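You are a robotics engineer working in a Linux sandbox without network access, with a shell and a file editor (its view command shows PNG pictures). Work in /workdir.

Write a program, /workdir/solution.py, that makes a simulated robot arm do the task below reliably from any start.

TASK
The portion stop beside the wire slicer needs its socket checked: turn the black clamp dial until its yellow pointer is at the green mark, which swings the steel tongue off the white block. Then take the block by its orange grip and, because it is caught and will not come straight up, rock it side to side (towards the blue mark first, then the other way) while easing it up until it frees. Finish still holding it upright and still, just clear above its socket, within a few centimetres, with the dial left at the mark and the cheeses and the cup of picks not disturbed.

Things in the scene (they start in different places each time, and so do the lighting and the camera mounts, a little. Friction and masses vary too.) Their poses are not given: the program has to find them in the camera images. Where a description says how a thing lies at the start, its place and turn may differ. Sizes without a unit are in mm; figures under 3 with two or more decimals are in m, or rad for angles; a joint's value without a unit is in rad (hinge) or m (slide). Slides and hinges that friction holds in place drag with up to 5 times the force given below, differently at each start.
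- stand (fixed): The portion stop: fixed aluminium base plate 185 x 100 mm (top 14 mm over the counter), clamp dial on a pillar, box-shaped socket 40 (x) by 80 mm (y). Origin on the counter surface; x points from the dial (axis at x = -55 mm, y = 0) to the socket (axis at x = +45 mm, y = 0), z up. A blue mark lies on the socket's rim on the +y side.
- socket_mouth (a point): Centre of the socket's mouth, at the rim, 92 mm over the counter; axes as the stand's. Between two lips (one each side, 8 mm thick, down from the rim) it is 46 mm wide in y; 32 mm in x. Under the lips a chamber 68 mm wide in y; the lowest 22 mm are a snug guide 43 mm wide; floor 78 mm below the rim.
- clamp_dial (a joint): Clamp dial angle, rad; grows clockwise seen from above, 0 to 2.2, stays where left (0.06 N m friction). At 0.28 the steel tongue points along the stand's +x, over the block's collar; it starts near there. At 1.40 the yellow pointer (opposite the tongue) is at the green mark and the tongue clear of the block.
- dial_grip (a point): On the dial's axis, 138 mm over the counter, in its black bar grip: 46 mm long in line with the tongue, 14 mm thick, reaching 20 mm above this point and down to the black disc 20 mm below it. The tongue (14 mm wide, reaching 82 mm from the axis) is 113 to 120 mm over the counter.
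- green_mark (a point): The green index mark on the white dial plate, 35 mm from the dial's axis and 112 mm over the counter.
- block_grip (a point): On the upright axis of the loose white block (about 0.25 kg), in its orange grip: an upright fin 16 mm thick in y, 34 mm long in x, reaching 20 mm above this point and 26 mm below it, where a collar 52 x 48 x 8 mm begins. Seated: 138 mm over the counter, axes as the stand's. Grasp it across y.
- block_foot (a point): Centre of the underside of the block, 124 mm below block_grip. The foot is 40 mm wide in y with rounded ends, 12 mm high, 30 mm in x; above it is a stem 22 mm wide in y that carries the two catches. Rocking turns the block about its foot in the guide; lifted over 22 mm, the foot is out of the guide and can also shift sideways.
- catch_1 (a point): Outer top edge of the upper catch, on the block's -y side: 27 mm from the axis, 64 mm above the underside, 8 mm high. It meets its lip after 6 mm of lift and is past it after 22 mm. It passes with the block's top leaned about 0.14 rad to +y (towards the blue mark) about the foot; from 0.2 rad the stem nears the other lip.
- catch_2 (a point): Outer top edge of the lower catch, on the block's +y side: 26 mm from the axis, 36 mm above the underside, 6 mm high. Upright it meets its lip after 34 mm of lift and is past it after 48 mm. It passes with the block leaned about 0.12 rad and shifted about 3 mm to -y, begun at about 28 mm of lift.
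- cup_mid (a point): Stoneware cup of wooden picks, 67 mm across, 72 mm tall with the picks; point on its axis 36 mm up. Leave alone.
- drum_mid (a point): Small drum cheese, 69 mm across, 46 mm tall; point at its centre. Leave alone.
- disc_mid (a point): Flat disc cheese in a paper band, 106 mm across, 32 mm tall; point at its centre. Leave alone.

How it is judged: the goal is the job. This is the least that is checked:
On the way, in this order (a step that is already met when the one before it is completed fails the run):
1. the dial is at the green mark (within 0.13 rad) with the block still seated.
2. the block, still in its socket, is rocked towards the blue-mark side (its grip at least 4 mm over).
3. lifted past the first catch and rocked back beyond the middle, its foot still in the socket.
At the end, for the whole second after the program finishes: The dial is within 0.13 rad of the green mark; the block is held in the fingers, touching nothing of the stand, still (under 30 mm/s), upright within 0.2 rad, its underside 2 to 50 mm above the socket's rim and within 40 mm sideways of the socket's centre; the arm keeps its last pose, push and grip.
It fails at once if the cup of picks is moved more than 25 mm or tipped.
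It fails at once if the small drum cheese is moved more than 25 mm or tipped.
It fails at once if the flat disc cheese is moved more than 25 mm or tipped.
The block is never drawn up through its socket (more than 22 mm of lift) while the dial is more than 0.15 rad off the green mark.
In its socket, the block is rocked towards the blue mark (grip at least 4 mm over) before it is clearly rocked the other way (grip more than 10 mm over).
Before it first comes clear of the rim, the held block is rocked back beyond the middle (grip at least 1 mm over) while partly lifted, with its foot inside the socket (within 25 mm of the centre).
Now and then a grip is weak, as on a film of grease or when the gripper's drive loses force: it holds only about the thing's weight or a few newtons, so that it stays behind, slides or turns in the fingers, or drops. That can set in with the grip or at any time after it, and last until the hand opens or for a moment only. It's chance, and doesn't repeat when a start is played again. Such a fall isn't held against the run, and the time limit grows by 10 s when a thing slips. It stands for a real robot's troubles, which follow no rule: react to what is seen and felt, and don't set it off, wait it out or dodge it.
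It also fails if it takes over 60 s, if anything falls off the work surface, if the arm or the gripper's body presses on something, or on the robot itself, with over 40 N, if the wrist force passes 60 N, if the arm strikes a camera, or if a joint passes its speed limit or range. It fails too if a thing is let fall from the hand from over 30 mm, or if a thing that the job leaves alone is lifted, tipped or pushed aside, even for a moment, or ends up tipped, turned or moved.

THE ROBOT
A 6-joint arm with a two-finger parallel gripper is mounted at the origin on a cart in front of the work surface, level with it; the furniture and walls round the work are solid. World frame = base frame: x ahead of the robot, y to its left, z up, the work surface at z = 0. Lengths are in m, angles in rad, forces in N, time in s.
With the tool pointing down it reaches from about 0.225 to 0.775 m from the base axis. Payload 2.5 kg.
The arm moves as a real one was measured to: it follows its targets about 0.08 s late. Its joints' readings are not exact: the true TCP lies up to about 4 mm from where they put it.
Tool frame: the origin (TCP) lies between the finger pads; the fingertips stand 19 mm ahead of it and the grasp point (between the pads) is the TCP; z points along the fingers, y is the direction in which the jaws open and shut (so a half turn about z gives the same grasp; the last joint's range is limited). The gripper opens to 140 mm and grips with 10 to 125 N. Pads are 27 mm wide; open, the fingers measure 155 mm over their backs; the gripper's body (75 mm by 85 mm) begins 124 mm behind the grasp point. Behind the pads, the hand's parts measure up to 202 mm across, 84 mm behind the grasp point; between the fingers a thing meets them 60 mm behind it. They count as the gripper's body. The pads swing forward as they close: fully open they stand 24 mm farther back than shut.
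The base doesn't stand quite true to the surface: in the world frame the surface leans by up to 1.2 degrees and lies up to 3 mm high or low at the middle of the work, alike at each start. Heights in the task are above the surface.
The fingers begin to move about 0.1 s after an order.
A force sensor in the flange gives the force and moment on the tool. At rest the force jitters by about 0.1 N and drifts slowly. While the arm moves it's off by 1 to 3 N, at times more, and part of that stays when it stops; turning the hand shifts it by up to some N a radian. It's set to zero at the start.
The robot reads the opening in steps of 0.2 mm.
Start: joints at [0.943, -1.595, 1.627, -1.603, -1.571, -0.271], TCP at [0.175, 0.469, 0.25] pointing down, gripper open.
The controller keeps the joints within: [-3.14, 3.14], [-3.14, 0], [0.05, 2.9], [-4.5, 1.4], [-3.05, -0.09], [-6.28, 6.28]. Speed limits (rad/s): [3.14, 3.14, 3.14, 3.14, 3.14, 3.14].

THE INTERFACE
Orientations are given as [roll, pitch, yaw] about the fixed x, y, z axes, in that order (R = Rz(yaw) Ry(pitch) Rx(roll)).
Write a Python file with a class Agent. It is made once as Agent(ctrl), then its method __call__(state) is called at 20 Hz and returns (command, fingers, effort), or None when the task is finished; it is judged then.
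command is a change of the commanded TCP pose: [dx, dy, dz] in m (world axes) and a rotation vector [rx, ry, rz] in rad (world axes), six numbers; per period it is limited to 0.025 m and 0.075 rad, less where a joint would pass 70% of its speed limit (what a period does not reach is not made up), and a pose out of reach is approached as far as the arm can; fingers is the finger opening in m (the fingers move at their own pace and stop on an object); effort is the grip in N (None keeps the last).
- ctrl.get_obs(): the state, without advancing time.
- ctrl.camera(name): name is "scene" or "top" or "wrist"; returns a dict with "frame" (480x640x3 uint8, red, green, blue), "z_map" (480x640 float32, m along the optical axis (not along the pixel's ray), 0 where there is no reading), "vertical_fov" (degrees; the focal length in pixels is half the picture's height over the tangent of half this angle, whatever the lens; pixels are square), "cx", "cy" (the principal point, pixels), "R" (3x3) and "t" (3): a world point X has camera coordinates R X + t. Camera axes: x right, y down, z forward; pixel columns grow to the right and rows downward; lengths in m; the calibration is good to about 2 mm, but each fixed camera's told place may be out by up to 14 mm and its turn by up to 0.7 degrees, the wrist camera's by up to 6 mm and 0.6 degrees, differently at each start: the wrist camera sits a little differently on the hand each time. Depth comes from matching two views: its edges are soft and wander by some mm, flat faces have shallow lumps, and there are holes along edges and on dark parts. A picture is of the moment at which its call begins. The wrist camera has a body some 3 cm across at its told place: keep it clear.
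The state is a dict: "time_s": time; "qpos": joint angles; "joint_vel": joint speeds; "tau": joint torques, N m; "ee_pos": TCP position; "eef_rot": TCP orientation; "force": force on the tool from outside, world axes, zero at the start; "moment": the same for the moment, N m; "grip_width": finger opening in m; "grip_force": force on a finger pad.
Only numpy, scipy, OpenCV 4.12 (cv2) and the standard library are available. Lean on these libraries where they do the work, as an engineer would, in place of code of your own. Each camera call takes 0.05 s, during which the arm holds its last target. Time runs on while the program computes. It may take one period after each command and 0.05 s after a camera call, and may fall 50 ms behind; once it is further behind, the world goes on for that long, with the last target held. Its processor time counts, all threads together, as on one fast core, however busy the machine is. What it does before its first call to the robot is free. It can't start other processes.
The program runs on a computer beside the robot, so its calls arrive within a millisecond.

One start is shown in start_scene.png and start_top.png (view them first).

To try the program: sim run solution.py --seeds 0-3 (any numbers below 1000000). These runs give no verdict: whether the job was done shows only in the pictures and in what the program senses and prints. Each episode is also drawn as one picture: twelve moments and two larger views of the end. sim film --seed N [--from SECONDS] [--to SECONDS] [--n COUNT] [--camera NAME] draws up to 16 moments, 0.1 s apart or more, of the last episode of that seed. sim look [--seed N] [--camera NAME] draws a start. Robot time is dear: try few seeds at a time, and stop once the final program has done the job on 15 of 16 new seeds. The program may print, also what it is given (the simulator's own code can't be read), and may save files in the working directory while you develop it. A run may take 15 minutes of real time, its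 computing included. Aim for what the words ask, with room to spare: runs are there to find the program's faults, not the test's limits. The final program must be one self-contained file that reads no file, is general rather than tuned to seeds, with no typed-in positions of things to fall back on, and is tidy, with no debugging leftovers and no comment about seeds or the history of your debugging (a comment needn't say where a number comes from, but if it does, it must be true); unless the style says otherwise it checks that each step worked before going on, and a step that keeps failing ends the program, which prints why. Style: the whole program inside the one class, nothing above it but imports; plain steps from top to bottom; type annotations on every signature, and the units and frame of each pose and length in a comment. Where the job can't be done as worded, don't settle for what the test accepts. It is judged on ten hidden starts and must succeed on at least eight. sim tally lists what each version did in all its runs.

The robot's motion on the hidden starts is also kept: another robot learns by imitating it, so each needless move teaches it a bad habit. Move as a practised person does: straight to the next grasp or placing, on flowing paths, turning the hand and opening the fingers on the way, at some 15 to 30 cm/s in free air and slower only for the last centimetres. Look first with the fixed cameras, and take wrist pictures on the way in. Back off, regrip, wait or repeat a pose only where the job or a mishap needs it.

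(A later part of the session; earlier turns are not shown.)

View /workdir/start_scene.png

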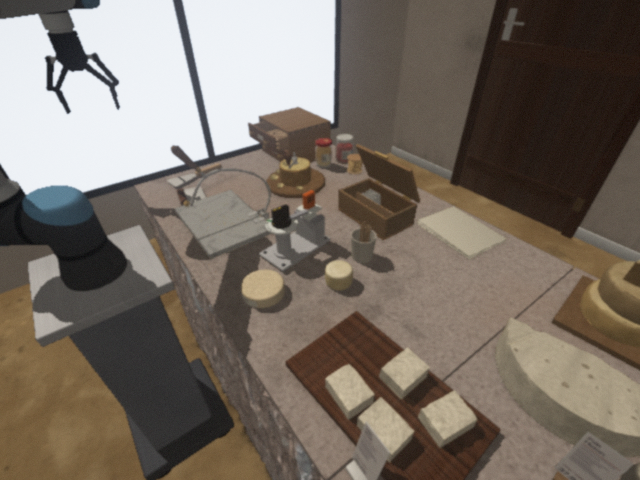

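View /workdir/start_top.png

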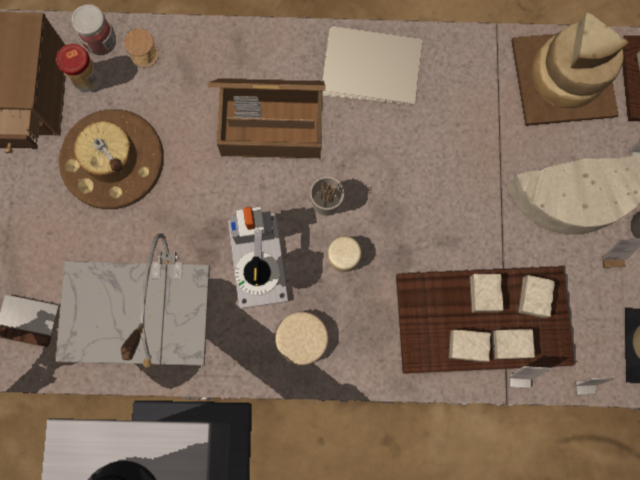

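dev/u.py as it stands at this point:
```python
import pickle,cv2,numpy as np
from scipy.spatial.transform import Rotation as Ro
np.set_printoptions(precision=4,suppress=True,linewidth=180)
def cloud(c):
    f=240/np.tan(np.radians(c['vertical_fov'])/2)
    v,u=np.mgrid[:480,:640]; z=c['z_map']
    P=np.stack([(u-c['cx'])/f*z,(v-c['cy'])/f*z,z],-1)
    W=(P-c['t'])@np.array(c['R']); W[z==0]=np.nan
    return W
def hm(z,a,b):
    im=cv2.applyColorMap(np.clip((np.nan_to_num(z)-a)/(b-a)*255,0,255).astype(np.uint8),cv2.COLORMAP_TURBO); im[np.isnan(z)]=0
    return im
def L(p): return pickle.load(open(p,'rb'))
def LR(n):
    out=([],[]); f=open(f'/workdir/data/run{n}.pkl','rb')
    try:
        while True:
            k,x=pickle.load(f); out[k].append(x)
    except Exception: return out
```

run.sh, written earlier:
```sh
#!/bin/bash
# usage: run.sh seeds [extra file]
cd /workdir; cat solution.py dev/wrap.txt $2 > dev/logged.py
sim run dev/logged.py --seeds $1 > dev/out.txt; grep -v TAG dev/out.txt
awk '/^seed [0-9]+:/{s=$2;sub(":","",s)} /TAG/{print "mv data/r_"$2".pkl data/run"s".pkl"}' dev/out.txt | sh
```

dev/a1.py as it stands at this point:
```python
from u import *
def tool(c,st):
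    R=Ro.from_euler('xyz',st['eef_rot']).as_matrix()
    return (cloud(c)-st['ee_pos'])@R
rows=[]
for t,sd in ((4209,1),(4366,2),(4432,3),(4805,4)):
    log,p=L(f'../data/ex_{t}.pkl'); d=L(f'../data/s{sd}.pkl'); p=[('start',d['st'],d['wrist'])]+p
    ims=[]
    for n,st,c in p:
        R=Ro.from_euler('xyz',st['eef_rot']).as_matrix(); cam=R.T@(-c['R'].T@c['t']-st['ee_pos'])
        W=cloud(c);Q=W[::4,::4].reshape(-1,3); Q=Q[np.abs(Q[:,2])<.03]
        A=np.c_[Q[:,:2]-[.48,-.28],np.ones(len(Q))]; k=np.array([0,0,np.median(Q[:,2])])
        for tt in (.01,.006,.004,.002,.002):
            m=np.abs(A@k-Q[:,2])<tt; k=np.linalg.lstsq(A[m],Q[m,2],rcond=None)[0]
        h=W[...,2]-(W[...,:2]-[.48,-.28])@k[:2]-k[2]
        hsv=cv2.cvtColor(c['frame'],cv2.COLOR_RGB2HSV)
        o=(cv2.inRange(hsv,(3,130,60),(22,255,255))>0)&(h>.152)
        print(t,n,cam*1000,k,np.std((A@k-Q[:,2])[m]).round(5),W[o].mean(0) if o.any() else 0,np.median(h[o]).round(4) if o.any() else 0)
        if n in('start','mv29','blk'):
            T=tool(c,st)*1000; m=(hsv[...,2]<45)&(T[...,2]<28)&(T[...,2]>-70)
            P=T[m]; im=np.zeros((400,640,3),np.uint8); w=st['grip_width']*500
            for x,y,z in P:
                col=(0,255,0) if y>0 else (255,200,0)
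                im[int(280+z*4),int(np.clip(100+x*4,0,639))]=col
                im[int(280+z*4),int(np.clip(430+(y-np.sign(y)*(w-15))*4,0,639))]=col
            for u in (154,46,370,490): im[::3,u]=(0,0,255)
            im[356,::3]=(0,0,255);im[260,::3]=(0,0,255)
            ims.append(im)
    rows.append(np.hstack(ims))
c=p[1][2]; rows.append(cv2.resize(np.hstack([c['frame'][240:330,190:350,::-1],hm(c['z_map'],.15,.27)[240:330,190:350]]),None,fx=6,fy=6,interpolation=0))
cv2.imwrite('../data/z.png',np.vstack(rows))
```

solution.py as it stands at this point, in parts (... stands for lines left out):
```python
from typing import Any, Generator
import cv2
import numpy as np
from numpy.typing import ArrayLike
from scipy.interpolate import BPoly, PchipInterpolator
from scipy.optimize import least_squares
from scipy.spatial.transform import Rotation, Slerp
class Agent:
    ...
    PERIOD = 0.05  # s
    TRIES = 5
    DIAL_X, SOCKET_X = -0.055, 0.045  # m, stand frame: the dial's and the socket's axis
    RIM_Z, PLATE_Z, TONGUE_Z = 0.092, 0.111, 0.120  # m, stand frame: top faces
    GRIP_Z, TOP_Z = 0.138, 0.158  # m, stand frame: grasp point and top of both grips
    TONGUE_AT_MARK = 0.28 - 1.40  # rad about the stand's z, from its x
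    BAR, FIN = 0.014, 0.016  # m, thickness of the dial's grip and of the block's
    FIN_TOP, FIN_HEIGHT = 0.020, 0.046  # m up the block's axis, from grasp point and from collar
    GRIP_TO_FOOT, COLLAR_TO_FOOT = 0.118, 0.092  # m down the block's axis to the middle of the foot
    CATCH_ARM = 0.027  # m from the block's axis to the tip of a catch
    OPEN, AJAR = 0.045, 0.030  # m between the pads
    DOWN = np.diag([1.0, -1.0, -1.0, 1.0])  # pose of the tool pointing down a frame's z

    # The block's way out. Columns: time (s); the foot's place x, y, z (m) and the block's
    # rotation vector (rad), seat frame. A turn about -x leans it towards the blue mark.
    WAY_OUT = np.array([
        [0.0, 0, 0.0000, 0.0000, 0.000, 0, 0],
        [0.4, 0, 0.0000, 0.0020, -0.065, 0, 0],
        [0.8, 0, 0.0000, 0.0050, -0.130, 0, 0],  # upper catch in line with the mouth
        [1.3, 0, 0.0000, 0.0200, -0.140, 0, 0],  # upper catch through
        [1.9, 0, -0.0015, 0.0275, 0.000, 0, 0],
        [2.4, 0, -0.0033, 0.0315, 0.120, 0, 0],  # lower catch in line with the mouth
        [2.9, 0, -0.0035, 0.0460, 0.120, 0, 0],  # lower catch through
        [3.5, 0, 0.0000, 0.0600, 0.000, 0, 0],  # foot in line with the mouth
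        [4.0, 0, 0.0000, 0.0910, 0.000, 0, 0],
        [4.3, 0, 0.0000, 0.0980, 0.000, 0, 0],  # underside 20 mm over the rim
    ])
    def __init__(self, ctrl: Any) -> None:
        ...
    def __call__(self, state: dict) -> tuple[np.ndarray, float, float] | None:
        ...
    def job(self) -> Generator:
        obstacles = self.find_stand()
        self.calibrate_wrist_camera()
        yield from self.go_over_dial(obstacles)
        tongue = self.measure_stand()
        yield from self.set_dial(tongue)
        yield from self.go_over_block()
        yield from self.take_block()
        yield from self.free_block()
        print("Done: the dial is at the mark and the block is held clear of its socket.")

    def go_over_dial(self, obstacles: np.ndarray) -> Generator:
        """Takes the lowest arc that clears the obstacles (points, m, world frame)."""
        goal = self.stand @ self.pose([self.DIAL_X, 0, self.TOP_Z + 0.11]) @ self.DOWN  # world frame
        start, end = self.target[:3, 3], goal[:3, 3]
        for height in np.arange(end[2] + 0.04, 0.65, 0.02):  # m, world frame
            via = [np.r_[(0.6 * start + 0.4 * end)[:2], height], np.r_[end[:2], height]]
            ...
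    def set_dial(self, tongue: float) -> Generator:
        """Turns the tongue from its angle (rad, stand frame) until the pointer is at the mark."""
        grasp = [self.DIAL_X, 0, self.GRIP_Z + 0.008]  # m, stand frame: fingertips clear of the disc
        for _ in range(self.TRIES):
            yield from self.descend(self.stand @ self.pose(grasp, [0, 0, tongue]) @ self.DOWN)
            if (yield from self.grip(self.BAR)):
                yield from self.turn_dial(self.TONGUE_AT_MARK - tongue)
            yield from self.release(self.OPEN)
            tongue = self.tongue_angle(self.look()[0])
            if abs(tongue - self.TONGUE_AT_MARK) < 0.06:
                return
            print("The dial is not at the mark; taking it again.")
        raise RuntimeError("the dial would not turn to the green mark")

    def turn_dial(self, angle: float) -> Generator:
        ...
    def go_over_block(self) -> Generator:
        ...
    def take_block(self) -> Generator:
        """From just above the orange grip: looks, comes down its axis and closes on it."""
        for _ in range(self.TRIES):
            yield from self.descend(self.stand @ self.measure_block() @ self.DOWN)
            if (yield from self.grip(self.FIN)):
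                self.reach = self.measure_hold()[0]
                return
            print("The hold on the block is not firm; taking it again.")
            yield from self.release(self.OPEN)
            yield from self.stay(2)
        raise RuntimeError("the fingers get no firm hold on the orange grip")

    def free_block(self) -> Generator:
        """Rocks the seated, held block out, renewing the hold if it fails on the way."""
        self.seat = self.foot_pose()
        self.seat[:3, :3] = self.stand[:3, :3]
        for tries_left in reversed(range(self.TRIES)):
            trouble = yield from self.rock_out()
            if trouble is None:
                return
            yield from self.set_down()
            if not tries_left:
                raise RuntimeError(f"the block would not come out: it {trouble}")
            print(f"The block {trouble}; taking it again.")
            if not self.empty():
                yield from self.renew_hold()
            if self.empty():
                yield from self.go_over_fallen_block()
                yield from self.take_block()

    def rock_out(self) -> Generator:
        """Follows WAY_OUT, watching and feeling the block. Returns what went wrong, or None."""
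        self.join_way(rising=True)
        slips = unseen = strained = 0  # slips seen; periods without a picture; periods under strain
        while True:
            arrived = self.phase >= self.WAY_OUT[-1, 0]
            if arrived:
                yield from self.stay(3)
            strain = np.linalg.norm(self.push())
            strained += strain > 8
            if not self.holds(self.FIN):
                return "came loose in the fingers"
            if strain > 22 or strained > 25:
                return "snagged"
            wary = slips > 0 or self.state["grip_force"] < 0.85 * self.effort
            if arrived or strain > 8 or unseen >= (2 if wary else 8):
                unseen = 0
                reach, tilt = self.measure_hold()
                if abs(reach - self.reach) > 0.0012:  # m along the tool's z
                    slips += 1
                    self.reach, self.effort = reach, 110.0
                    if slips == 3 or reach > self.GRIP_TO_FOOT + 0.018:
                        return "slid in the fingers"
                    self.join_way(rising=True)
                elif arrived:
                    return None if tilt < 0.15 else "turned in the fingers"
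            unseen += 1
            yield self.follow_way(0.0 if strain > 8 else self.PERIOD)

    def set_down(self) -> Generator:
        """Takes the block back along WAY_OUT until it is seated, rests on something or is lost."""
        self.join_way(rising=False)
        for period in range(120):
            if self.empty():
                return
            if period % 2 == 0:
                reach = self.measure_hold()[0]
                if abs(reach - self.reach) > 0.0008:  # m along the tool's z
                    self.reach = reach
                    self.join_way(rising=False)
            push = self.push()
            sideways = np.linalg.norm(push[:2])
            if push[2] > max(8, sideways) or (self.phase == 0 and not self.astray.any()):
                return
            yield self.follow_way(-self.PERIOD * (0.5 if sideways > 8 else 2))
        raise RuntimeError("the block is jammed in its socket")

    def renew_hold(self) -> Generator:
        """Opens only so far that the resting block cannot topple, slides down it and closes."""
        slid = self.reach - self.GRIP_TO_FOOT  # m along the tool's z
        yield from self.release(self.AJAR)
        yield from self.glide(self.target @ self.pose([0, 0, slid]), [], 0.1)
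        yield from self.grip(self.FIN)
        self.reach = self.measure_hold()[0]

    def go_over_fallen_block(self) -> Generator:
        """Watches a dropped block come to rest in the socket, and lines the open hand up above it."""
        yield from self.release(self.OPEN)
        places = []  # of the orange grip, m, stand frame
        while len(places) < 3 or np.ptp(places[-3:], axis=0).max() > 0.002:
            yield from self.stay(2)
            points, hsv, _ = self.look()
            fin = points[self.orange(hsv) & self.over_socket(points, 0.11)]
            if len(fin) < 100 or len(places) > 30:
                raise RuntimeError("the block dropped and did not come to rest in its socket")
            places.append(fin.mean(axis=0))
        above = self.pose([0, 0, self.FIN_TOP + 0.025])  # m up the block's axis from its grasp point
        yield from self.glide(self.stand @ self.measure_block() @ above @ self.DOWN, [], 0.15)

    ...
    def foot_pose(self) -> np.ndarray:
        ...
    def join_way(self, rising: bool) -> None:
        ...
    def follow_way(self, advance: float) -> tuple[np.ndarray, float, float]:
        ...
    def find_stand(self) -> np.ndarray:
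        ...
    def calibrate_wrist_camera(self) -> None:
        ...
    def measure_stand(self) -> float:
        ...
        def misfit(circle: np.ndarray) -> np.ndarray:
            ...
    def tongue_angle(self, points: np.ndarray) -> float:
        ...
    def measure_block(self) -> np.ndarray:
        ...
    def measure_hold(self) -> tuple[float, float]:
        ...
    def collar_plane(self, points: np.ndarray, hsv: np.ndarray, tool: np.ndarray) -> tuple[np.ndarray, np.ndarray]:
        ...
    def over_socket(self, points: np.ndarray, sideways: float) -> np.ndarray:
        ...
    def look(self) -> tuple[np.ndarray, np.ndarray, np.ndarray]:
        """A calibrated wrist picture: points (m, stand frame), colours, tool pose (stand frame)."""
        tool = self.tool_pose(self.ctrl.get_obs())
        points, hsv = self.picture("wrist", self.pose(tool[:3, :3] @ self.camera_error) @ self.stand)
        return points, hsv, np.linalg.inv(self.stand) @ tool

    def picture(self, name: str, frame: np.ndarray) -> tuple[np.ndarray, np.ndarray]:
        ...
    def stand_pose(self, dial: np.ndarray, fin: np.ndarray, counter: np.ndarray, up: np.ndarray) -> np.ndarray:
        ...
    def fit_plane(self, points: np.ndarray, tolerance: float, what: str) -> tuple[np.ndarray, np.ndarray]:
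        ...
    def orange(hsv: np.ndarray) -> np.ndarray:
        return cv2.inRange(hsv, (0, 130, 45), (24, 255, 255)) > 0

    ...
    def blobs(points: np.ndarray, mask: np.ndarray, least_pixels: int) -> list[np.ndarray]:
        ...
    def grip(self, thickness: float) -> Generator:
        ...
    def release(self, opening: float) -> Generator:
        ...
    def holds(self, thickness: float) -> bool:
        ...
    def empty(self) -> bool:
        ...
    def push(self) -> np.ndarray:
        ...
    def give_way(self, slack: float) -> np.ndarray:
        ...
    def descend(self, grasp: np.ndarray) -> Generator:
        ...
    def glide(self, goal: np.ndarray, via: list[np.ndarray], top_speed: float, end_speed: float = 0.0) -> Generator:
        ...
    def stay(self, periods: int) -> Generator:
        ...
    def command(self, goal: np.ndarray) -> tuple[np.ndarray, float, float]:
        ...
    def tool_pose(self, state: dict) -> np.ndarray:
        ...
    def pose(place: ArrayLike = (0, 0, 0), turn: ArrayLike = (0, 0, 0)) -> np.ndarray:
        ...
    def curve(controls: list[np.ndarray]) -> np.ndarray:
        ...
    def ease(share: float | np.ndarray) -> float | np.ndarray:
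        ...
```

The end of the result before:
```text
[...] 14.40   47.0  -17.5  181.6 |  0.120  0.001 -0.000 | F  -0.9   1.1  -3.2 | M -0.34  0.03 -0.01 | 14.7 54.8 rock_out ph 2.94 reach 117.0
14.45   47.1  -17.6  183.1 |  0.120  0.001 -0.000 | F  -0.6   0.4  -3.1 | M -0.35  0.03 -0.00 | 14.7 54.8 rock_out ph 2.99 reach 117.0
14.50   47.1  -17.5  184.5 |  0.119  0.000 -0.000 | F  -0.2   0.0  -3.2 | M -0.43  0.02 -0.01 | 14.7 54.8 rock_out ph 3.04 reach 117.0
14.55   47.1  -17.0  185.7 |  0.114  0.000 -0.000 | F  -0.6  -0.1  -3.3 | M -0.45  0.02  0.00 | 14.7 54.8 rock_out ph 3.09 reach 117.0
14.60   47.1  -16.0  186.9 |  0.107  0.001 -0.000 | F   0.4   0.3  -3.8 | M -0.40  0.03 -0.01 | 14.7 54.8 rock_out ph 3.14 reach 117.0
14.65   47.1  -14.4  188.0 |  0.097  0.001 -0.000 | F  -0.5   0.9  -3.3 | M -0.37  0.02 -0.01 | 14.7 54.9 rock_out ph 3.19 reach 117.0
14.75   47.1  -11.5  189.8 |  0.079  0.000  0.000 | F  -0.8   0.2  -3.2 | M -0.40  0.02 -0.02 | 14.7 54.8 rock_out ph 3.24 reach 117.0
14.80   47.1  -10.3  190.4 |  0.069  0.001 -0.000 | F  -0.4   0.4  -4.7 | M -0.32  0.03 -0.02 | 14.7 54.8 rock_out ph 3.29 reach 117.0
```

```bash
cd /workdir; python3 - <<'E'
s=open('solution.py').read()
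def rep(a,b):
    global s
    assert s.count(a)==1,a
    s=s.replace(a,b)
a=s.index("    def free_block("); b=s.index("    def rock_out(")
s=s[:a]+'''    def free_block(self) -> Generator:
        """Rocks the seated, held block out, renewing the hold if it fails on the way."""
        self.seat = self.foot_pose()
        self.seat[:3, :3] = self.stand[:3, :3]
        for tries_left in reversed(range(self.TRIES)):
            trouble = yield from self.rock_out()
            if trouble is None:
                return
            print(f"The block {trouble}.")
            firm_again = yield from self.set_down(unless_firm=tries_left > 0 and not self.holds(self.FIN))
            if firm_again or not tries_left:
                continue
            if not self.empty():
                yield from self.renew_hold()
            if self.empty():
                yield from self.go_over_fallen_block()
                yield from self.take_block()
        raise RuntimeError(f"the block did not come out in {self.TRIES} tries")

'''+s[b:]
a=s.index("    def set_down("); b=s.index("    def renew_hold(")
s=s[:a]+'''    def set_down(self, unless_firm: bool) -> Generator:
        """Takes the block back along WAY_OUT until it is seated, rests on something or is lost.

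        With unless_firm it breaks off, and returns True, if a good hold comes back on the way.
        """
        self.join_way(rising=False)
        for period in range(160):
            if self.empty():
                return False
            if period % 2 == 0:
                reach = self.measure_hold()[0]
                if abs(reach - self.reach) > 0.0008:  # m along the tool's z
                    self.reach = reach
                    self.join_way(rising=False)
                elif unless_firm and self.holds(self.FIN) and reach < self.MOST_REACH:
                    return True
            push = self.push()
            sideways = np.linalg.norm(push[:2])
            if push[2] > max(6, sideways) or sideways > 30:
                yield self.command(self.tool_pose(self.state))
                return False
            if self.phase == 0 and not self.astray.any():
                return False
            climb = self.way_out(self.phase, nu=1)[2]  # m/s; the block sinks by at most 0.0015 m a period
            back = min(0.0015 / max(climb, 1e-6), self.PERIOD * (0.5 if sideways > 8 else 2))
            yield self.follow_way(-back)
        raise RuntimeError("the block is jammed in its socket")

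'''+s[b:]
rep("self.reach, self.effort = reach, 110.0","self.reach = reach")
rep("reach > self.GRIP_TO_FOOT + 0.018","reach > self.MOST_REACH")
rep("    CATCH_ARM =","    MOST_REACH = GRIP_TO_FOOT + 0.018  # m from TCP to foot; beyond it the pads hold too little of the grip\n    CATCH_ARM =")
rep("""        slid = self.reach - self.GRIP_TO_FOOT  # m along the tool's z
""","""        slide = self.reach - self.GRIP_TO_FOOT - 0.003  # m along the tool's z: short of a leaning collar
""")
rep("[0, 0, slid]","[0, 0, max(slide, 0)]")
rep("""        return points, hsv, np.linalg.inv(self.stand) @ tool""","""        self.state = self.ctrl.get_obs()
        return points, hsv, np.linalg.inv(self.stand) @ tool""")
rep("""        yield from self.grip(self.FIN)
        self.reach = self.measure_hold()[0]
""","""        if (yield from self.grip(self.FIN)):  # A weak or empty hold is caught by the next step.
            self.reach = self.measure_hold()[0]
""")
open('solution.py','w').write(s)
E
f(){ (cat dev/fault.txt; echo "MODE,AT,STEPS='$2',$3,$4") > dev/f.txt; dev/run.sh $1 dev/f.txt; }
f 13 slide 2.7 8; f 10 slide 3.7 8; f 15 loose 3.0 0; f 16 slide 1.7 2; f 17 slide 4.25 5
```

```text
seed 13: ran (19.7 s)
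  peaks (forces smoothed over 0.04 s; joint_speed as a share of its limit): {'wrist_N': 13.88, 'joint_speed': 0.42}
  printed:
    dial 0.270
    dial 1.405
    7.70 block [ 46.2   0.9 139.8] [0. 0. 1.]
    FAULT slide 11.55
    The block slid in the fingers.
    Done: the dial is at the mark and the block is held clear of its socket.
    reach -0.1 -0.2 -0.1 -0.1 -0.1 -0.2 -0.1 -0.2 16.4 19.9 21.6 22.9 24.9 25.5 25.5 25.5 25.5 25.6 19.8 19.8 19.7 19.7 19.9 19.8 19.8 19.7 19.7 19.7 19.7
    END t=18.4 underside rel. mouth [ 1.1  1.  21.6] track err 0.0004 cal [ 0.2  4.  -7. ]
seed 13 drawn, picture: /workdir/pics/film_28_13.png
1 run
seed 10: ran (17.65 s)
  peaks (forces smoothed over 0.04 s; joint_speed as a share of its limit): {'wrist_N': 17.56, 'joint_speed': 0.42}
  printed:
    dial 0.454
    dial 1.384
    7.45 block [ 4.730e+01 -1.000e-01  1.403e+02] [0. 0. 1.]
    FAULT slide 12.45
    The block slid in the fingers.
    Done: the dial is at the mark and the block is held clear of its socket.
    reach 0.1 0.1 0.2 0.0 0.3 0.2 0.1 0.1 0.2 0.2 0.3 26.4 30.5 32.9 34.5 36.4 37.4 3.7 3.8 3.7 3.8 3.7
    END t=16.3 underside rel. mouth [ 2.2  0.  22. ] track err 0.0003 cal [-3.1 -3.1 -1.6]
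seed 10 drawn, picture: /workdir/pics/film_29_10.png
1 run
seed 15: ran (14.75 s)
  peaks (forces smoothed over 0.04 s; joint_speed as a share of its limit): {'wrist_N': 7.72, 'joint_speed': 0.43}
  printed:
    dial 0.462
    dial 1.366
    7.50 block [ 48.    1.  141.9] [0. 0. 1.]
    FAULT loose 11.65
    The block came loose in the fingers.
    The block came loose in the fingers.
    Done: the dial is at the mark and the block is held clear of its socket.
    reach -0.1 -0.1 0.1 -0.1 -0.1 -0.1 -0.1 0.1 -0.1 -0.0 -0.0 -0.2 0.0 -0.1
    END t=13.4 underside rel. mouth [ 2.8  1.  23.8] track err 0.0004 cal [ 0.6 -4.8 -7.7]
seed 15 drawn, picture: /workdir/pics/film_30_15.png
1 run
seed 16: ran (16.6 s)
  peaks (forces smoothed over 0.04 s; joint_speed as a share of its limit): {'wrist_N': 9.75, 'joint_speed': 0.42}
  printed:
    dial 0.186
    dial 1.382
    7.80 block [ 47.6   1.  141.3] [0. 0. 1.]
    FAULT slide 10.55
    Done: the dial is at the mark and the block is held clear of its socket.
    reach -0.0 -0.1 -0.1 -0.1 -0.0 -0.1 5.3 5.6 5.5 5.5 5.5 5.5 5.5 5.5 5.5 5.4 5.6 5.6 5.6 5.5 5.5 5.5 5.6 5.6 5.6 5.7 5.5 5.6 5.5 5.6 5.6 5.5 5.4 5.6 5.5 5.5
    END t=15.2 underside rel. mouth [ 2.4  1.1 23. ] track err 0.0008 cal [-3.1 -0.1 -6.8]
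seed 16 drawn, picture: /workdir/pics/film_31_16.png
1 run
seed 17: ran (22.25 s)
  peaks (forces smoothed over 0.04 s; joint_speed as a share of its limit): {'wrist_N': 10.19, 'joint_speed': 0.41}
  printed:
    dial 0.145
    dial 1.387
    8.00 block [ 47.    1.5 140. ] [0. 0. 1.]
    FAULT slide 13.65
    The block slid in the fingers.
    15.00 block [ 46.6  37.7 147.5] [-0.01  0.43  0.9 ]
    15.95 block [ 45.6  37.  148.7] [-0.01  0.45  0.89]
    Done: the dial is at the mark and the block is held clear of its socket.
    reach 0.2 0.1 0.2 0.1 0.0 0.1 0.2 0.2 0.3 0.2 0.2 0.2 65.0 68.6 64.5 0.1 0.0 0.2 0.1 0.1 0.1 0.2 0.1 0.2 0.1
    END t=20.9 underside rel. mouth [ 1.9  1.6 21.6] track err 0.0004 cal [ 4.   0.  -8.3]
seed 17 drawn, picture: /workdir/pics/film_32_17.png
1 run
```

```bash
cd /workdir; python3 - <<'E'
s=open('solution.py').read()
def rep(a,b):
    global s
    assert s.count(a)==1,a
    s=s.replace(a,b)
a=s.index("    def renew_hold("); b=s.index("    def go_over_fallen_block(")
s=s[:a]+'''    def renew_hold(self) -> Generator:
        """Opens a little, slides down the resting block and closes. Returns whether it is held."""
        yield from self.release(self.AJAR)
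        yield from self.stay(1)
        sunk = self.measure_hold()[0] - self.GRIP_TO_FOOT  # m along the tool's z
        if sunk > self.FIN_TOP + 0.019:  # The grip's top is past the fingertips.
            return False
        slide = max(sunk - 0.003, 0)  # m along the tool's z: short of a leaning collar
        yield from self.glide(self.target @ self.pose([0, 0, slide]), [], 0.1)
        if not (yield from self.grip(self.FIN)):
            return False
        self.reach = self.measure_hold()[0]
        return True

'''+s[b:]
rep("""            if not self.empty():
                yield from self.renew_hold()
            if self.empty():
""","""            if self.empty() or not (yield from self.renew_hold()):
""")
rep("""        self.join_way(rising=False)
        for period in range(160):""","""        self.join_way(rising=False)
        resting = 0  # periods in a row with something under the block
        for period in range(160):""")
rep("""            if push[2] > max(6, sideways) or sideways > 30:
                yield self.command(self.tool_pose(self.state))
""","""            resting = resting + 1 if push[2] > max(6, sideways) else 0
            if resting == 3 or np.linalg.norm(push) > 20:
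                yield self.command(self.tool_pose(self.state))  # Stop pressing.
""")
rep("yield self.follow_way(-back)","yield self.follow_way(0.0 if resting else -back)")
rep("""        while True:
            arrived""","""        wary_until = 0.0  # s
        while True:
            arrived""")
rep("wary = slips > 0 or","""wary = self.state["time_s"] < wary_until or""")
rep("""                    slips += 1
""","""                    slips += 1
                    wary_until = self.state["time_s"] + 1.0
""")
rep("""            if abs(tongue - self.TONGUE_AT_MARK) < 0.06:
                return
            print("The dial is not at the mark; taking it again.")
""","""            print(f"The dial is {abs(tongue - self.TONGUE_AT_MARK):.2f} rad from the mark.")
            if abs(tongue - self.TONGUE_AT_MARK) < 0.06:
                return
""")
open('solution.py','w').write(s)
E
cd dev; cat > marg.py <<'E'
import sys; sys.path.insert(0,'..'); sys.dont_write_bytecode=True
from u import *; from solution import Agent
class C:
    def __init__(s,p): s.p=p; s.i=0
    def get_obs(s): return s.p[s.i][1]
    def camera(s,n): s.i+=1; return s.p[s.i-1][2]
for n in range(4,18):
    log,p=LR(n); c=C(p); a=Agent(c); ob=a.find_stand()
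    c.i=0; P,hsv=a.picture('top',a.stand); x,y,z=cv2.split(P)
    f=(abs(x-.047)<.012)&(abs(y)<.004)&(z>.145); d=(np.hypot(x+.055,y)<.02)&(z>.1)
    o='%d fin HSV %s n=%d dialV %d n=%d'%(n,np.median(hsv[f],0),(a.orange(hsv)&(np.hypot(x-.045,y)<.03)&(z>.135)).sum(),np.median(hsv[d][:,2]),((hsv[...,2]<80)&(np.hypot(x+.055,y)<.035)&(z>.1)).sum())
    S=a.stand.copy(); a.calibrate_wrist_camera(); a.measure_stand(); D=np.linalg.inv(S)@a.stand
    P,hsv,t=a.look(); x,y,z=cv2.split(P); m=(np.hypot(x+.055-.026,y+.054)<.004)&(z>.1)
    o+=' corr %s tongue z %.1f'%((D[:3,3]*1e3).round(0),np.median(z[m])*1e3 if m.any() else 0)
    c.i=6; P,hsv,t=a.look(); x,y,z=cv2.split(P); m=(abs(x-.068)<.002)&(abs(y)<.02)&(z>.108)
    tr=np.array([l[0]['ee_pos'] for l in log if 'go_over_dial' in l[4]])-[0,0,.019]
    print(o,'collar V5 %d S95 %d'%(np.percentile(hsv[m][:,2],5),np.percentile(hsv[m][:,1],95)),'clear %.0f'%(1e3*np.linalg.norm(tr[:,None]-ob,axis=-1).min()),'zmax %.2f'%tr[:,2].max())
E
python3 marg.py; cd ..
f(){ (cat dev/fault.txt; echo "MODE,AT,STEPS='$2',$3,$4") > dev/f.txt; dev/run.sh $1 dev/f.txt; }
f 13 slide 2.7 8; f 18 slide 3.7 8
```

```text
4 fin HSV [ 15. 192. 172.] n=161 dialV 26 n=488 corr [8. 0. 4.] tongue z 121.1 collar V5 125 S95 45 clear 102 zmax 0.28
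5 fin HSV [ 16. 190. 166.] n=148 dialV 33 n=525 corr [-3. -0.  5.] tongue z 120.5 collar V5 160 S95 54 clear 81 zmax 0.34
6 fin HSV [ 17. 168. 153.] n=122 dialV 48 n=521 corr [-3.  5. -9.] tongue z 121.3 collar V5 27 S95 16 clear 104 zmax 0.35
7 fin HSV [ 15. 192. 162.] n=186 dialV 27 n=555 corr [-7. -3. -5.] tongue z 120.8 collar V5 15 S95 39 clear 103 zmax 0.30
8 fin HSV [ 17. 188. 176.] n=149 dialV 34 n=497 corr [ -2.   6. -10.] tongue z 121.1 collar V5 124 S95 62 clear 72 zmax 0.35
9 fin HSV [ 18. 176. 182.] n=120 dialV 40 n=485 corr [-16.  -3.  -6.] tongue z 121.0 collar V5 175 S95 32 clear 98 zmax 0.31
10 fin HSV [ 10. 190. 220.] n=137 dialV 51 n=485 corr [-1. -5. -2.] tongue z 121.1 collar V5 136 S95 56 clear 100 zmax 0.33
11 fin HSV [  9. 205. 205.] n=147 dialV 11 n=508 corr [12.  2. -5.] tongue z 120.2 collar V5 217 S95 43 clear 98 zmax 0.33
12 fin HSV [ 15. 188. 188.] n=141 dialV 35 n=500 corr [ -3. -10.  -1.] tongue z 121.5 collar V5 154 S95 31 clear 86 zmax 0.35
13 fin HSV [ 11. 188. 209.] n=156 dialV 49 n=507 corr [-12. -14.  -9.] tongue z 121.0 collar V5 145 S95 42 clear 104 zmax 0.28
14 fin HSV [ 10. 203. 217.] n=147 dialV 24 n=522 corr [ -5. -15.  -8.] tongue z 0.0 collar V5 32 S95 49 clear 102 zmax 0.32
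15 fin HSV [ 17. 166. 172.] n=162 dialV 62 n=489 corr [ -1.  -7. -11.] tongue z 121.7 collar V5 24 S95 27 clear 101 zmax 0.32
16 fin HSV [ 14. 194. 179.] n=120 dialV 28 n=380 corr [ 4. 10. -7.] tongue z 121.5 collar V5 179 S95 37 clear 102 zmax 0.27
17 fin HSV [ 11. 189. 168.] n=161 dialV 45 n=540 corr [ 14. -11.  -5.] tongue z 120.1 collar V5 214 S95 46 clear 101 zmax 0.31
seed 13: ran (20.05 s)
  peaks (forces smoothed over 0.04 s; joint_speed as a share of its limit): {'wrist_N': 17.09, 'joint_speed': 0.42}
  printed:
    dial 0.270
    dial 1.405
    The dial is 0.01 rad from the mark.
    7.70 block [ 46.2   0.9 139.8] [0. 0. 1.]
    FAULT slide 11.55
    The block slid in the fingers.
    Done: the dial is at the mark and the block is held clear of its socket.
    reach -0.1 -0.2 -0.1 -0.1 -0.1 -0.2 -0.1 -0.2 16.4 19.9 21.6 22.9 24.9 25.5 25.5 25.5 25.5 25.6 25.4 38.2 5.8 6.1 5.9 6.0 6.0 5.9 6.0 5.9 5.9 5.9 6.1
    END t=18.7 underside rel. mouth [ 1.1  1.  21.6] track err 0.0004 cal [ 0.2  4.  -7. ]
seed 13 drawn, picture: /workdir/pics/film_33_13.png
1 run
seed 18: ran (18.05 s)
  peaks (forces smoothed over 0.04 s; joint_speed as a share of its limit): {'wrist_N': 14.66, 'joint_speed': 0.42}
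  printed:
    dial 0.333
    dial 1.394
    The dial is 0.01 rad from the mark.
    7.65 block [ 46.6   0.7 140.2] [0. 0. 1.]
    FAULT slide 12.65
    The block slid in the fingers.
    Done: the dial is at the mark and the block is held clear of its socket.
    reach 0.0 0.1 0.1 0.1 0.0 0.2 -0.1 0.1 0.1 0.1 -0.0 24.9 29.8 32.6 34.0 35.8 36.0 36.5 3.4 3.2 3.3 3.3 3.3
    END t=16.7 underside rel. mouth [ 1.5  0.8 22. ] track err 0.0003 cal [-2.8  1.7 -7.8]
seed 18 drawn, picture: /workdir/pics/film_34_18.png
1 run
```

```bash
cd /workdir; sed -i 's/(0, 130, 45), (24, 255, 255)/(0, 115, 45), (27, 255, 255)/' solution.py; cd dev; cat > m2.py <<'E'
exec(open('marg.py').read().split('for n in')[0])
O=[];T=[];ims=[]
for n in range(4,19):
    log,p=LR(n); c=C(p); a=Agent(c); ob=a.find_stand(); ob=ob[(abs(ob[:,1])<.15)&(ob[:,0]>.15)&(ob[:,0]<.55)]; O.append(ob)
    a.calibrate_wrist_camera(); a.measure_stand()
    T.append(np.array([l[0]['ee_pos'] for l in log if 'go_over_dial' in l[4]])); print(n,len(ob),ob[ob[:,2].argmax()],(ob[:,2]>.26).sum(),'stand change mm',(np.abs(a.stand-log[-1][2])[:3,3].max()*1e3).round(2))
    if n in(6,7,15): ims.append(p[6][2]['frame'][...,::-1])
O=np.vstack(O)
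print([round(1e3*min(np.linalg.norm(t[:,None]+[0,0,h]-O,axis=-1).min() for h in(-.019,0,.02,.04))) for t in T])
cv2.imwrite('../data/z.png',np.hstack(ims))
E
python3 m2.py
```

View /workdir/data/z.png

```text
4 104 [ 0.2683 -0.0553  0.2881] 36 stand change mm 0.0
5 106 [ 0.2752 -0.0586  0.2881] 39 stand change mm 0.0
6 103 [ 0.2744 -0.0659  0.2977] 48 stand change mm 0.01
7 101 [ 0.2689 -0.0629  0.2925] 46 stand change mm 0.02
8 92 [ 0.2738 -0.067   0.2977] 50 stand change mm 0.03
9 99 [ 0.2907 -0.056   0.2918] 40 stand change mm 0.04
10 87 [ 0.2793 -0.06    0.2891] 40 stand change mm 0.0
11 97 [ 0.2555 -0.064   0.2946] 43 stand change mm 0.01
12 81 [ 0.271  -0.0502  0.2915] 34 stand change mm 0.02
13 89 [ 0.287  -0.0497  0.2971] 41 stand change mm 0.01
14 112 [ 0.2722 -0.0429  0.2968] 47 stand change mm 0.01
15 93 [ 0.2745 -0.0526  0.3005] 45 stand change mm 0.13
16 81 [ 0.2652 -0.0729  0.2953] 37 stand change mm 0.0
17 113 [ 0.2595 -0.0521  0.3001] 40 stand change mm 0.01
18 86 [ 0.2806 -0.0564  0.2862] 33 stand change mm 0.01
[77, 66, 90, 86, 68, 98, 86, 71, 77, 103, 90, 90, 78, 78, 69]
```

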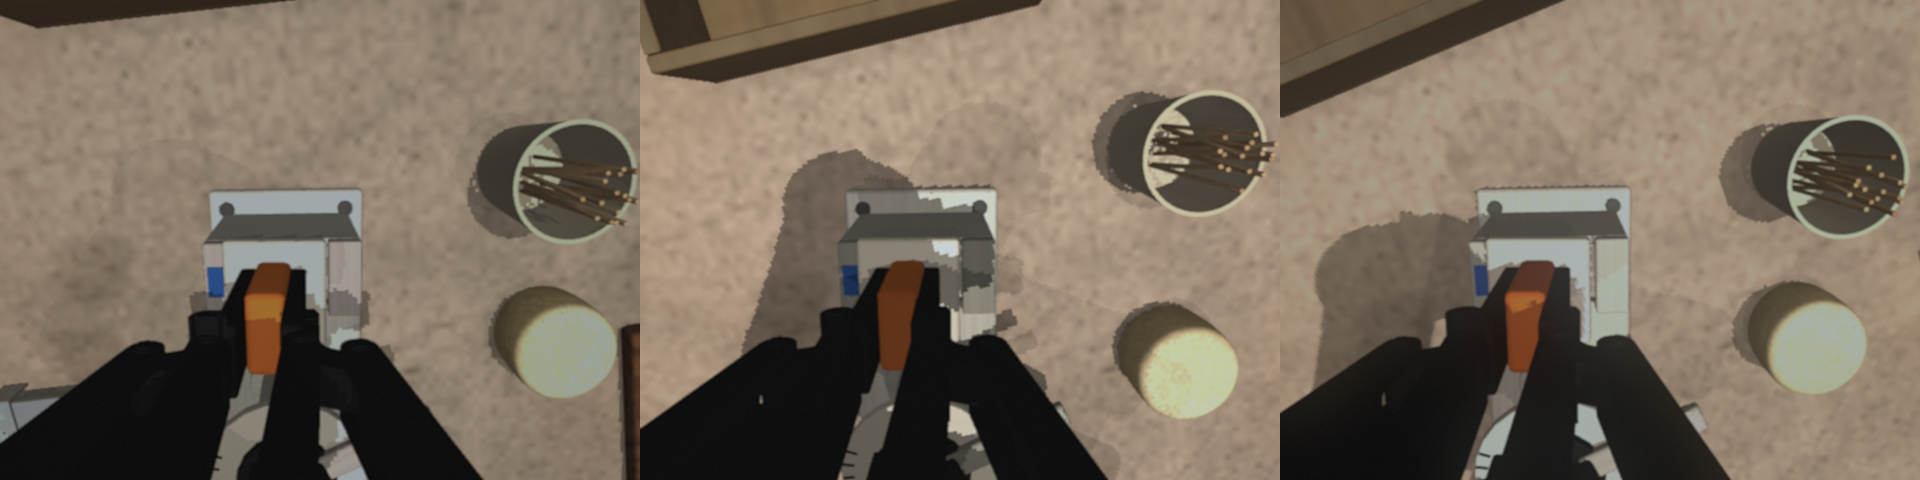

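```bash
cd /workdir; sed -n 76,260p solution.py; md5sum solution.py; sim run solution.py --seeds 100-107
```

```text

    # ---------------------------------------------------------------- the job

    def job(self) -> Generator:
        obstacles = self.find_stand()
        self.calibrate_wrist_camera()
        yield from self.go_over_dial(obstacles)
        tongue = self.measure_stand()
        yield from self.set_dial(tongue)
        yield from self.go_over_block()
        yield from self.take_block()
        yield from self.free_block()
        print("Done: the dial is at the mark and the block is held clear of its socket.")

    def go_over_dial(self, obstacles: np.ndarray) -> Generator:
        """Takes the lowest arc that clears the obstacles (points, m, world frame)."""
        goal = self.stand @ self.pose([self.DIAL_X, 0, self.TOP_Z + 0.11]) @ self.DOWN  # world frame
        start, end = self.target[:3, 3], goal[:3, 3]
        for height in np.arange(end[2] + 0.04, 0.65, 0.02):  # m, world frame
            via = [np.r_[(0.6 * start + 0.4 * end)[:2], height], np.r_[end[:2], height]]
            path = self.curve([start, *via, end])[::4, None]
            # The TCP stays 0.06 m above everything within 0.09 m sideways.
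            near = np.linalg.norm(path[..., :2] - obstacles[:, :2], axis=-1) < 0.09
            if not np.any(near & (path[..., 2] < obstacles[:, 2] + 0.06)):
                yield from self.glide(goal, via, 0.29, end_speed=0.15)
                return
        raise RuntimeError("there is no clear way to the dial")

    def set_dial(self, tongue: float) -> Generator:
        """Turns the tongue from its angle (rad, stand frame) until the pointer is at the mark."""
        grasp = [self.DIAL_X, 0, self.GRIP_Z + 0.008]  # m, stand frame: fingertips clear of the disc
        for _ in range(self.TRIES):
            yield from self.descend(self.stand @ self.pose(grasp, [0, 0, tongue]) @ self.DOWN)
            if (yield from self.grip(self.BAR)):
                yield from self.turn_dial(self.TONGUE_AT_MARK - tongue)
            yield from self.release(self.OPEN)
            tongue = self.tongue_angle(self.look()[0])
            print(f"The dial is {abs(tongue - self.TONGUE_AT_MARK):.2f} rad from the mark.")
            if abs(tongue - self.TONGUE_AT_MARK) < 0.06:
                return
        raise RuntimeError("the dial would not turn to the green mark")

    def turn_dial(self, angle: float) -> Generator:
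        """Turns the hand by the angle (rad about the stand's z); breaks off if the grip gives."""
        count = int((0.25 + abs(angle)) / self.PERIOD)
        for share in np.diff(self.ease(np.linspace(0, 1, count + 1))):
            if not self.holds(self.BAR) or np.linalg.norm(self.push()) > 30:
                break
            turned = self.target @ self.pose(turn=[0, 0, -angle * share])  # world frame
            yield self.command(self.pose(self.give_way(4.0)) @ turned)
        yield from self.stay(1)

    def go_over_block(self) -> Generator:
        """Hops from the dial to just above the orange grip, turning the hand on the way."""
        goal = self.stand @ self.pose([self.SOCKET_X, 0, self.TOP_Z + 0.025]) @ self.DOWN  # world frame
        up = self.stand[:3, 2]
        via = [self.target[:3, 3] + 0.06 * up, goal[:3, 3] + 0.035 * up]  # m, world frame
        yield from self.glide(goal, via, 0.18, end_speed=0.08)

    def take_block(self) -> Generator:
        """From just above the orange grip: looks, comes down its axis and closes on it."""
        for _ in range(self.TRIES):
            yield from self.descend(self.stand @ self.measure_block() @ self.DOWN)
            if (yield from self.grip(self.FIN)):
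                self.reach = self.measure_hold()[0]
                return
            print("The hold on the block is not firm; taking it again.")
            yield from self.release(self.OPEN)
            yield from self.stay(2)
        raise RuntimeError("the fingers get no firm hold on the orange grip")

    def free_block(self) -> Generator:
        """Rocks the seated, held block out, renewing the hold if it fails on the way."""
        self.seat = self.foot_pose()
        self.seat[:3, :3] = self.stand[:3, :3]
        for tries_left in reversed(range(self.TRIES)):
            trouble = yield from self.rock_out()
            if trouble is None:
                return
            print(f"The block {trouble}.")
            firm_again = yield from self.set_down(unless_firm=tries_left > 0 and not self.holds(self.FIN))
            if firm_again or not tries_left:
                continue
            if self.empty() or not (yield from self.renew_hold()):
                yield from self.go_over_fallen_block()
                yield from self.take_block()
        raise RuntimeError(f"the block did not come out in {self.TRIES} tries")

    def rock_out(self) -> Generator:
        """Follows WAY_OUT, watching and feeling the block. Returns what went wrong, or None."""
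        self.join_way(rising=True)
        slips = unseen = strained = 0  # slips seen; periods without a picture; periods under strain
        wary_until = 0.0  # s
        while True:
            arrived = self.phase >= self.WAY_OUT[-1, 0]
            if arrived:
                yield from self.stay(3)
            strain = np.linalg.norm(self.push())
            strained += strain > 8
            if not self.holds(self.FIN):
                return "came loose in the fingers"
            if strain > 22 or strained > 25:
                return "snagged"
            wary = self.state["time_s"] < wary_until or self.state["grip_force"] < 0.85 * self.effort
            if arrived or strain > 8 or unseen >= (2 if wary else 8):
                unseen = 0
                reach, tilt = self.measure_hold()
                if abs(reach - self.reach) > 0.0012:  # m along the tool's z
                    slips += 1
                    wary_until = self.state["time_s"] + 1.0
                    self.reach = reach
                    if slips == 3 or reach > self.MOST_REACH:
                        return "slid in the fingers"
                    self.join_way(rising=True)
                elif arrived:
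                    return None if tilt < 0.15 else "turned in the fingers"
            unseen += 1
            yield self.follow_way(0.0 if strain > 8 else self.PERIOD)

    def set_down(self, unless_firm: bool) -> Generator:
        """Takes the block back along WAY_OUT until it is seated, rests on something or is lost.

        With unless_firm it breaks off, and returns True, if a good hold comes back on the way.
        """
        self.join_way(rising=False)
        resting = 0  # periods in a row with something under the block
        for period in range(160):
            if self.empty():
                return False
            if period % 2 == 0:
                reach = self.measure_hold()[0]
                if abs(reach - self.reach) > 0.0008:  # m along the tool's z
                    self.reach = reach
                    self.join_way(rising=False)
                elif unless_firm and self.holds(self.FIN) and reach < self.MOST_REACH:
                    return True
            push = self.push()
            sideways = np.linalg.norm(push[:2])
            resting = resting + 1 if push[2] > max(6, sideways) else 0
            if resting == 3 or np.linalg.norm(push) > 20:
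                yield self.command(self.tool_pose(self.state))  # Stop pressing.
                return False
            if self.phase == 0 and not self.astray.any():
                return False
            climb = self.way_out(self.phase, nu=1)[2]  # m/s; the block sinks by at most 0.0015 m a period
            back = min(0.0015 / max(climb, 1e-6), self.PERIOD * (0.5 if sideways > 8 else 2))
            yield self.follow_way(0.0 if resting else -back)
        raise RuntimeError("the block is jammed in its socket")

    def renew_hold(self) -> Generator:
        """Opens a little, slides down the resting block and closes. Returns whether it is held."""
        yield from self.release(self.AJAR)
        yield from self.stay(1)
        sunk = self.measure_hold()[0] - self.GRIP_TO_FOOT  # m along the tool's z
        if sunk > self.FIN_TOP + 0.019:  # The grip's top is past the fingertips.
            return False
        slide = max(sunk - 0.003, 0)  # m along the tool's z: short of a leaning collar
        yield from self.glide(self.target @ self.pose([0, 0, slide]), [], 0.1)
        if not (yield from self.grip(self.FIN)):
            return False
        self.reach = self.measure_hold()[0]
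        return True

    def go_over_fallen_block(self) -> Generator:
        """Watches a dropped block come to rest in the socket, and lines the open hand up above it."""
        yield from self.release(self.OPEN)
        places = []  # of the orange grip, m, stand frame
        while len(places) < 3 or np.ptp(places[-3:], axis=0).max() > 0.002:
            yield from self.stay(2)
            points, hsv, _ = self.look()
            fin = points[self.orange(hsv) & self.over_socket(points, 0.11)]
            if len(fin) < 100 or len(places) > 30:
                raise RuntimeError("the block dropped and did not come to rest in its socket")
            places.append(fin.mean(axis=0))
        above = self.pose([0, 0, self.FIN_TOP + 0.025])  # m up the block's axis from its grasp point
        yield from self.glide(self.stand @ self.measure_block() @ above @ self.DOWN, [], 0.15)

    # ---------------------------------------------------------------- guiding the held block

    def foot_pose(self) -> np.ndarray:
        """Commanded pose of the held block at the middle of its foot, world frame."""
        return self.target @ self.pose([0, 0, self.reach]) @ self.DOWN

    def join_way(self, rising: bool) -> None:
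        """Picks the point of WAY_OUT that suits the block's present lift."""
044c1ab15f8d2f339c827f70930b9699  solution.py
seed 100: ran (15.1 s)
  peaks (forces smoothed over 0.04 s; joint_speed as a share of its limit): {'wrist_N': 7.69, 'joint_speed': 0.42}
  printed:
    The dial is 0.00 rad from the mark.
    Done: the dial is at the mark and the block is held clear of its socket.
seed 101: ran (17.25 s)
  peaks (forces smoothed over 0.04 s; joint_speed as a share of its limit): {'wrist_N': 10.09, 'joint_speed': 0.4}
  printed:
    The dial is 0.03 rad from the mark.
    The block came loose in the fingers.
    The block came loose in the fingers.
    Done: the dial is at the mark and the block is held clear of its socket.
seed 102: ran (15.0 s)
  peaks (forces smoothed over 0.04 s; joint_speed as a share of its limit): {'wrist_N': 16.05, 'joint_speed': 0.41}
  printed:
    The dial is 0.01 rad from the mark.
    Done: the dial is at the mark and the block is held clear of its socket.
seed 103: ran (14.8 s)
  peaks (forces smoothed over 0.04 s; joint_speed as a share of its limit): {'wrist_N': 10.61, 'joint_speed': 0.4}
  printed:
    The dial is 0.03 rad from the mark.
    Done: the dial is at the mark and the block is held clear of its socket.
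seed 104: ran (14.9 s)
  peaks (forces smoothed over 0.04 s; joint_speed as a share of its limit): {'wrist_N': 12.38, 'joint_speed': 0.42}
  printed:
    The dial is 0.00 rad from the mark.
    Done: the dial is at the mark and the block is held clear of its socket.
seed 105: ran (15.5 s)
  peaks (forces smoothed over 0.04 s; joint_speed as a share of its limit): {'wrist_N': 11.78, 'joint_speed': 0.41}
  printed:
    The dial is 0.01 rad from the mark.
    Done: the dial is at the mark and the block is held clear of its socket.
seed 106: ran (14.8 s)
  peaks (forces smoothed over 0.04 s; joint_speed as a share of its limit): {'wrist_N': 6.67, 'joint_speed': 0.4}
  printed:
    The dial is 0.00 rad from the mark.
    Done: the dial is at the mark and the block is held clear of its socket.
seed 107: ran (15.1 s)
  peaks (forces smoothed over 0.04 s; joint_speed as a share of its limit): {'wrist_N': 3.04, 'joint_speed': 0.4}
  printed:
    The dial is 0.01 rad from the mark.
    Done: the dial is at the mark and the block is held clear of its socket.
seed 100 drawn, picture: /workdir/pics/film_42_100.png
seed 101 drawn, picture: /workdir/pics/film_42_101.png
seed 102 drawn, picture: /workdir/pics/film_42_102.png
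seed 103 drawn, picture: /workdir/pics/film_42_103.png
seed 104 drawn, picture: /workdir/pics/film_42_104.png
seed 105 drawn, picture: /workdir/pics/film_42_105.png
seed 106 drawn, picture: /workdir/pics/film_42_106.png
seed 107 drawn, picture: /workdir/pics/film_42_107.png
8 run
```

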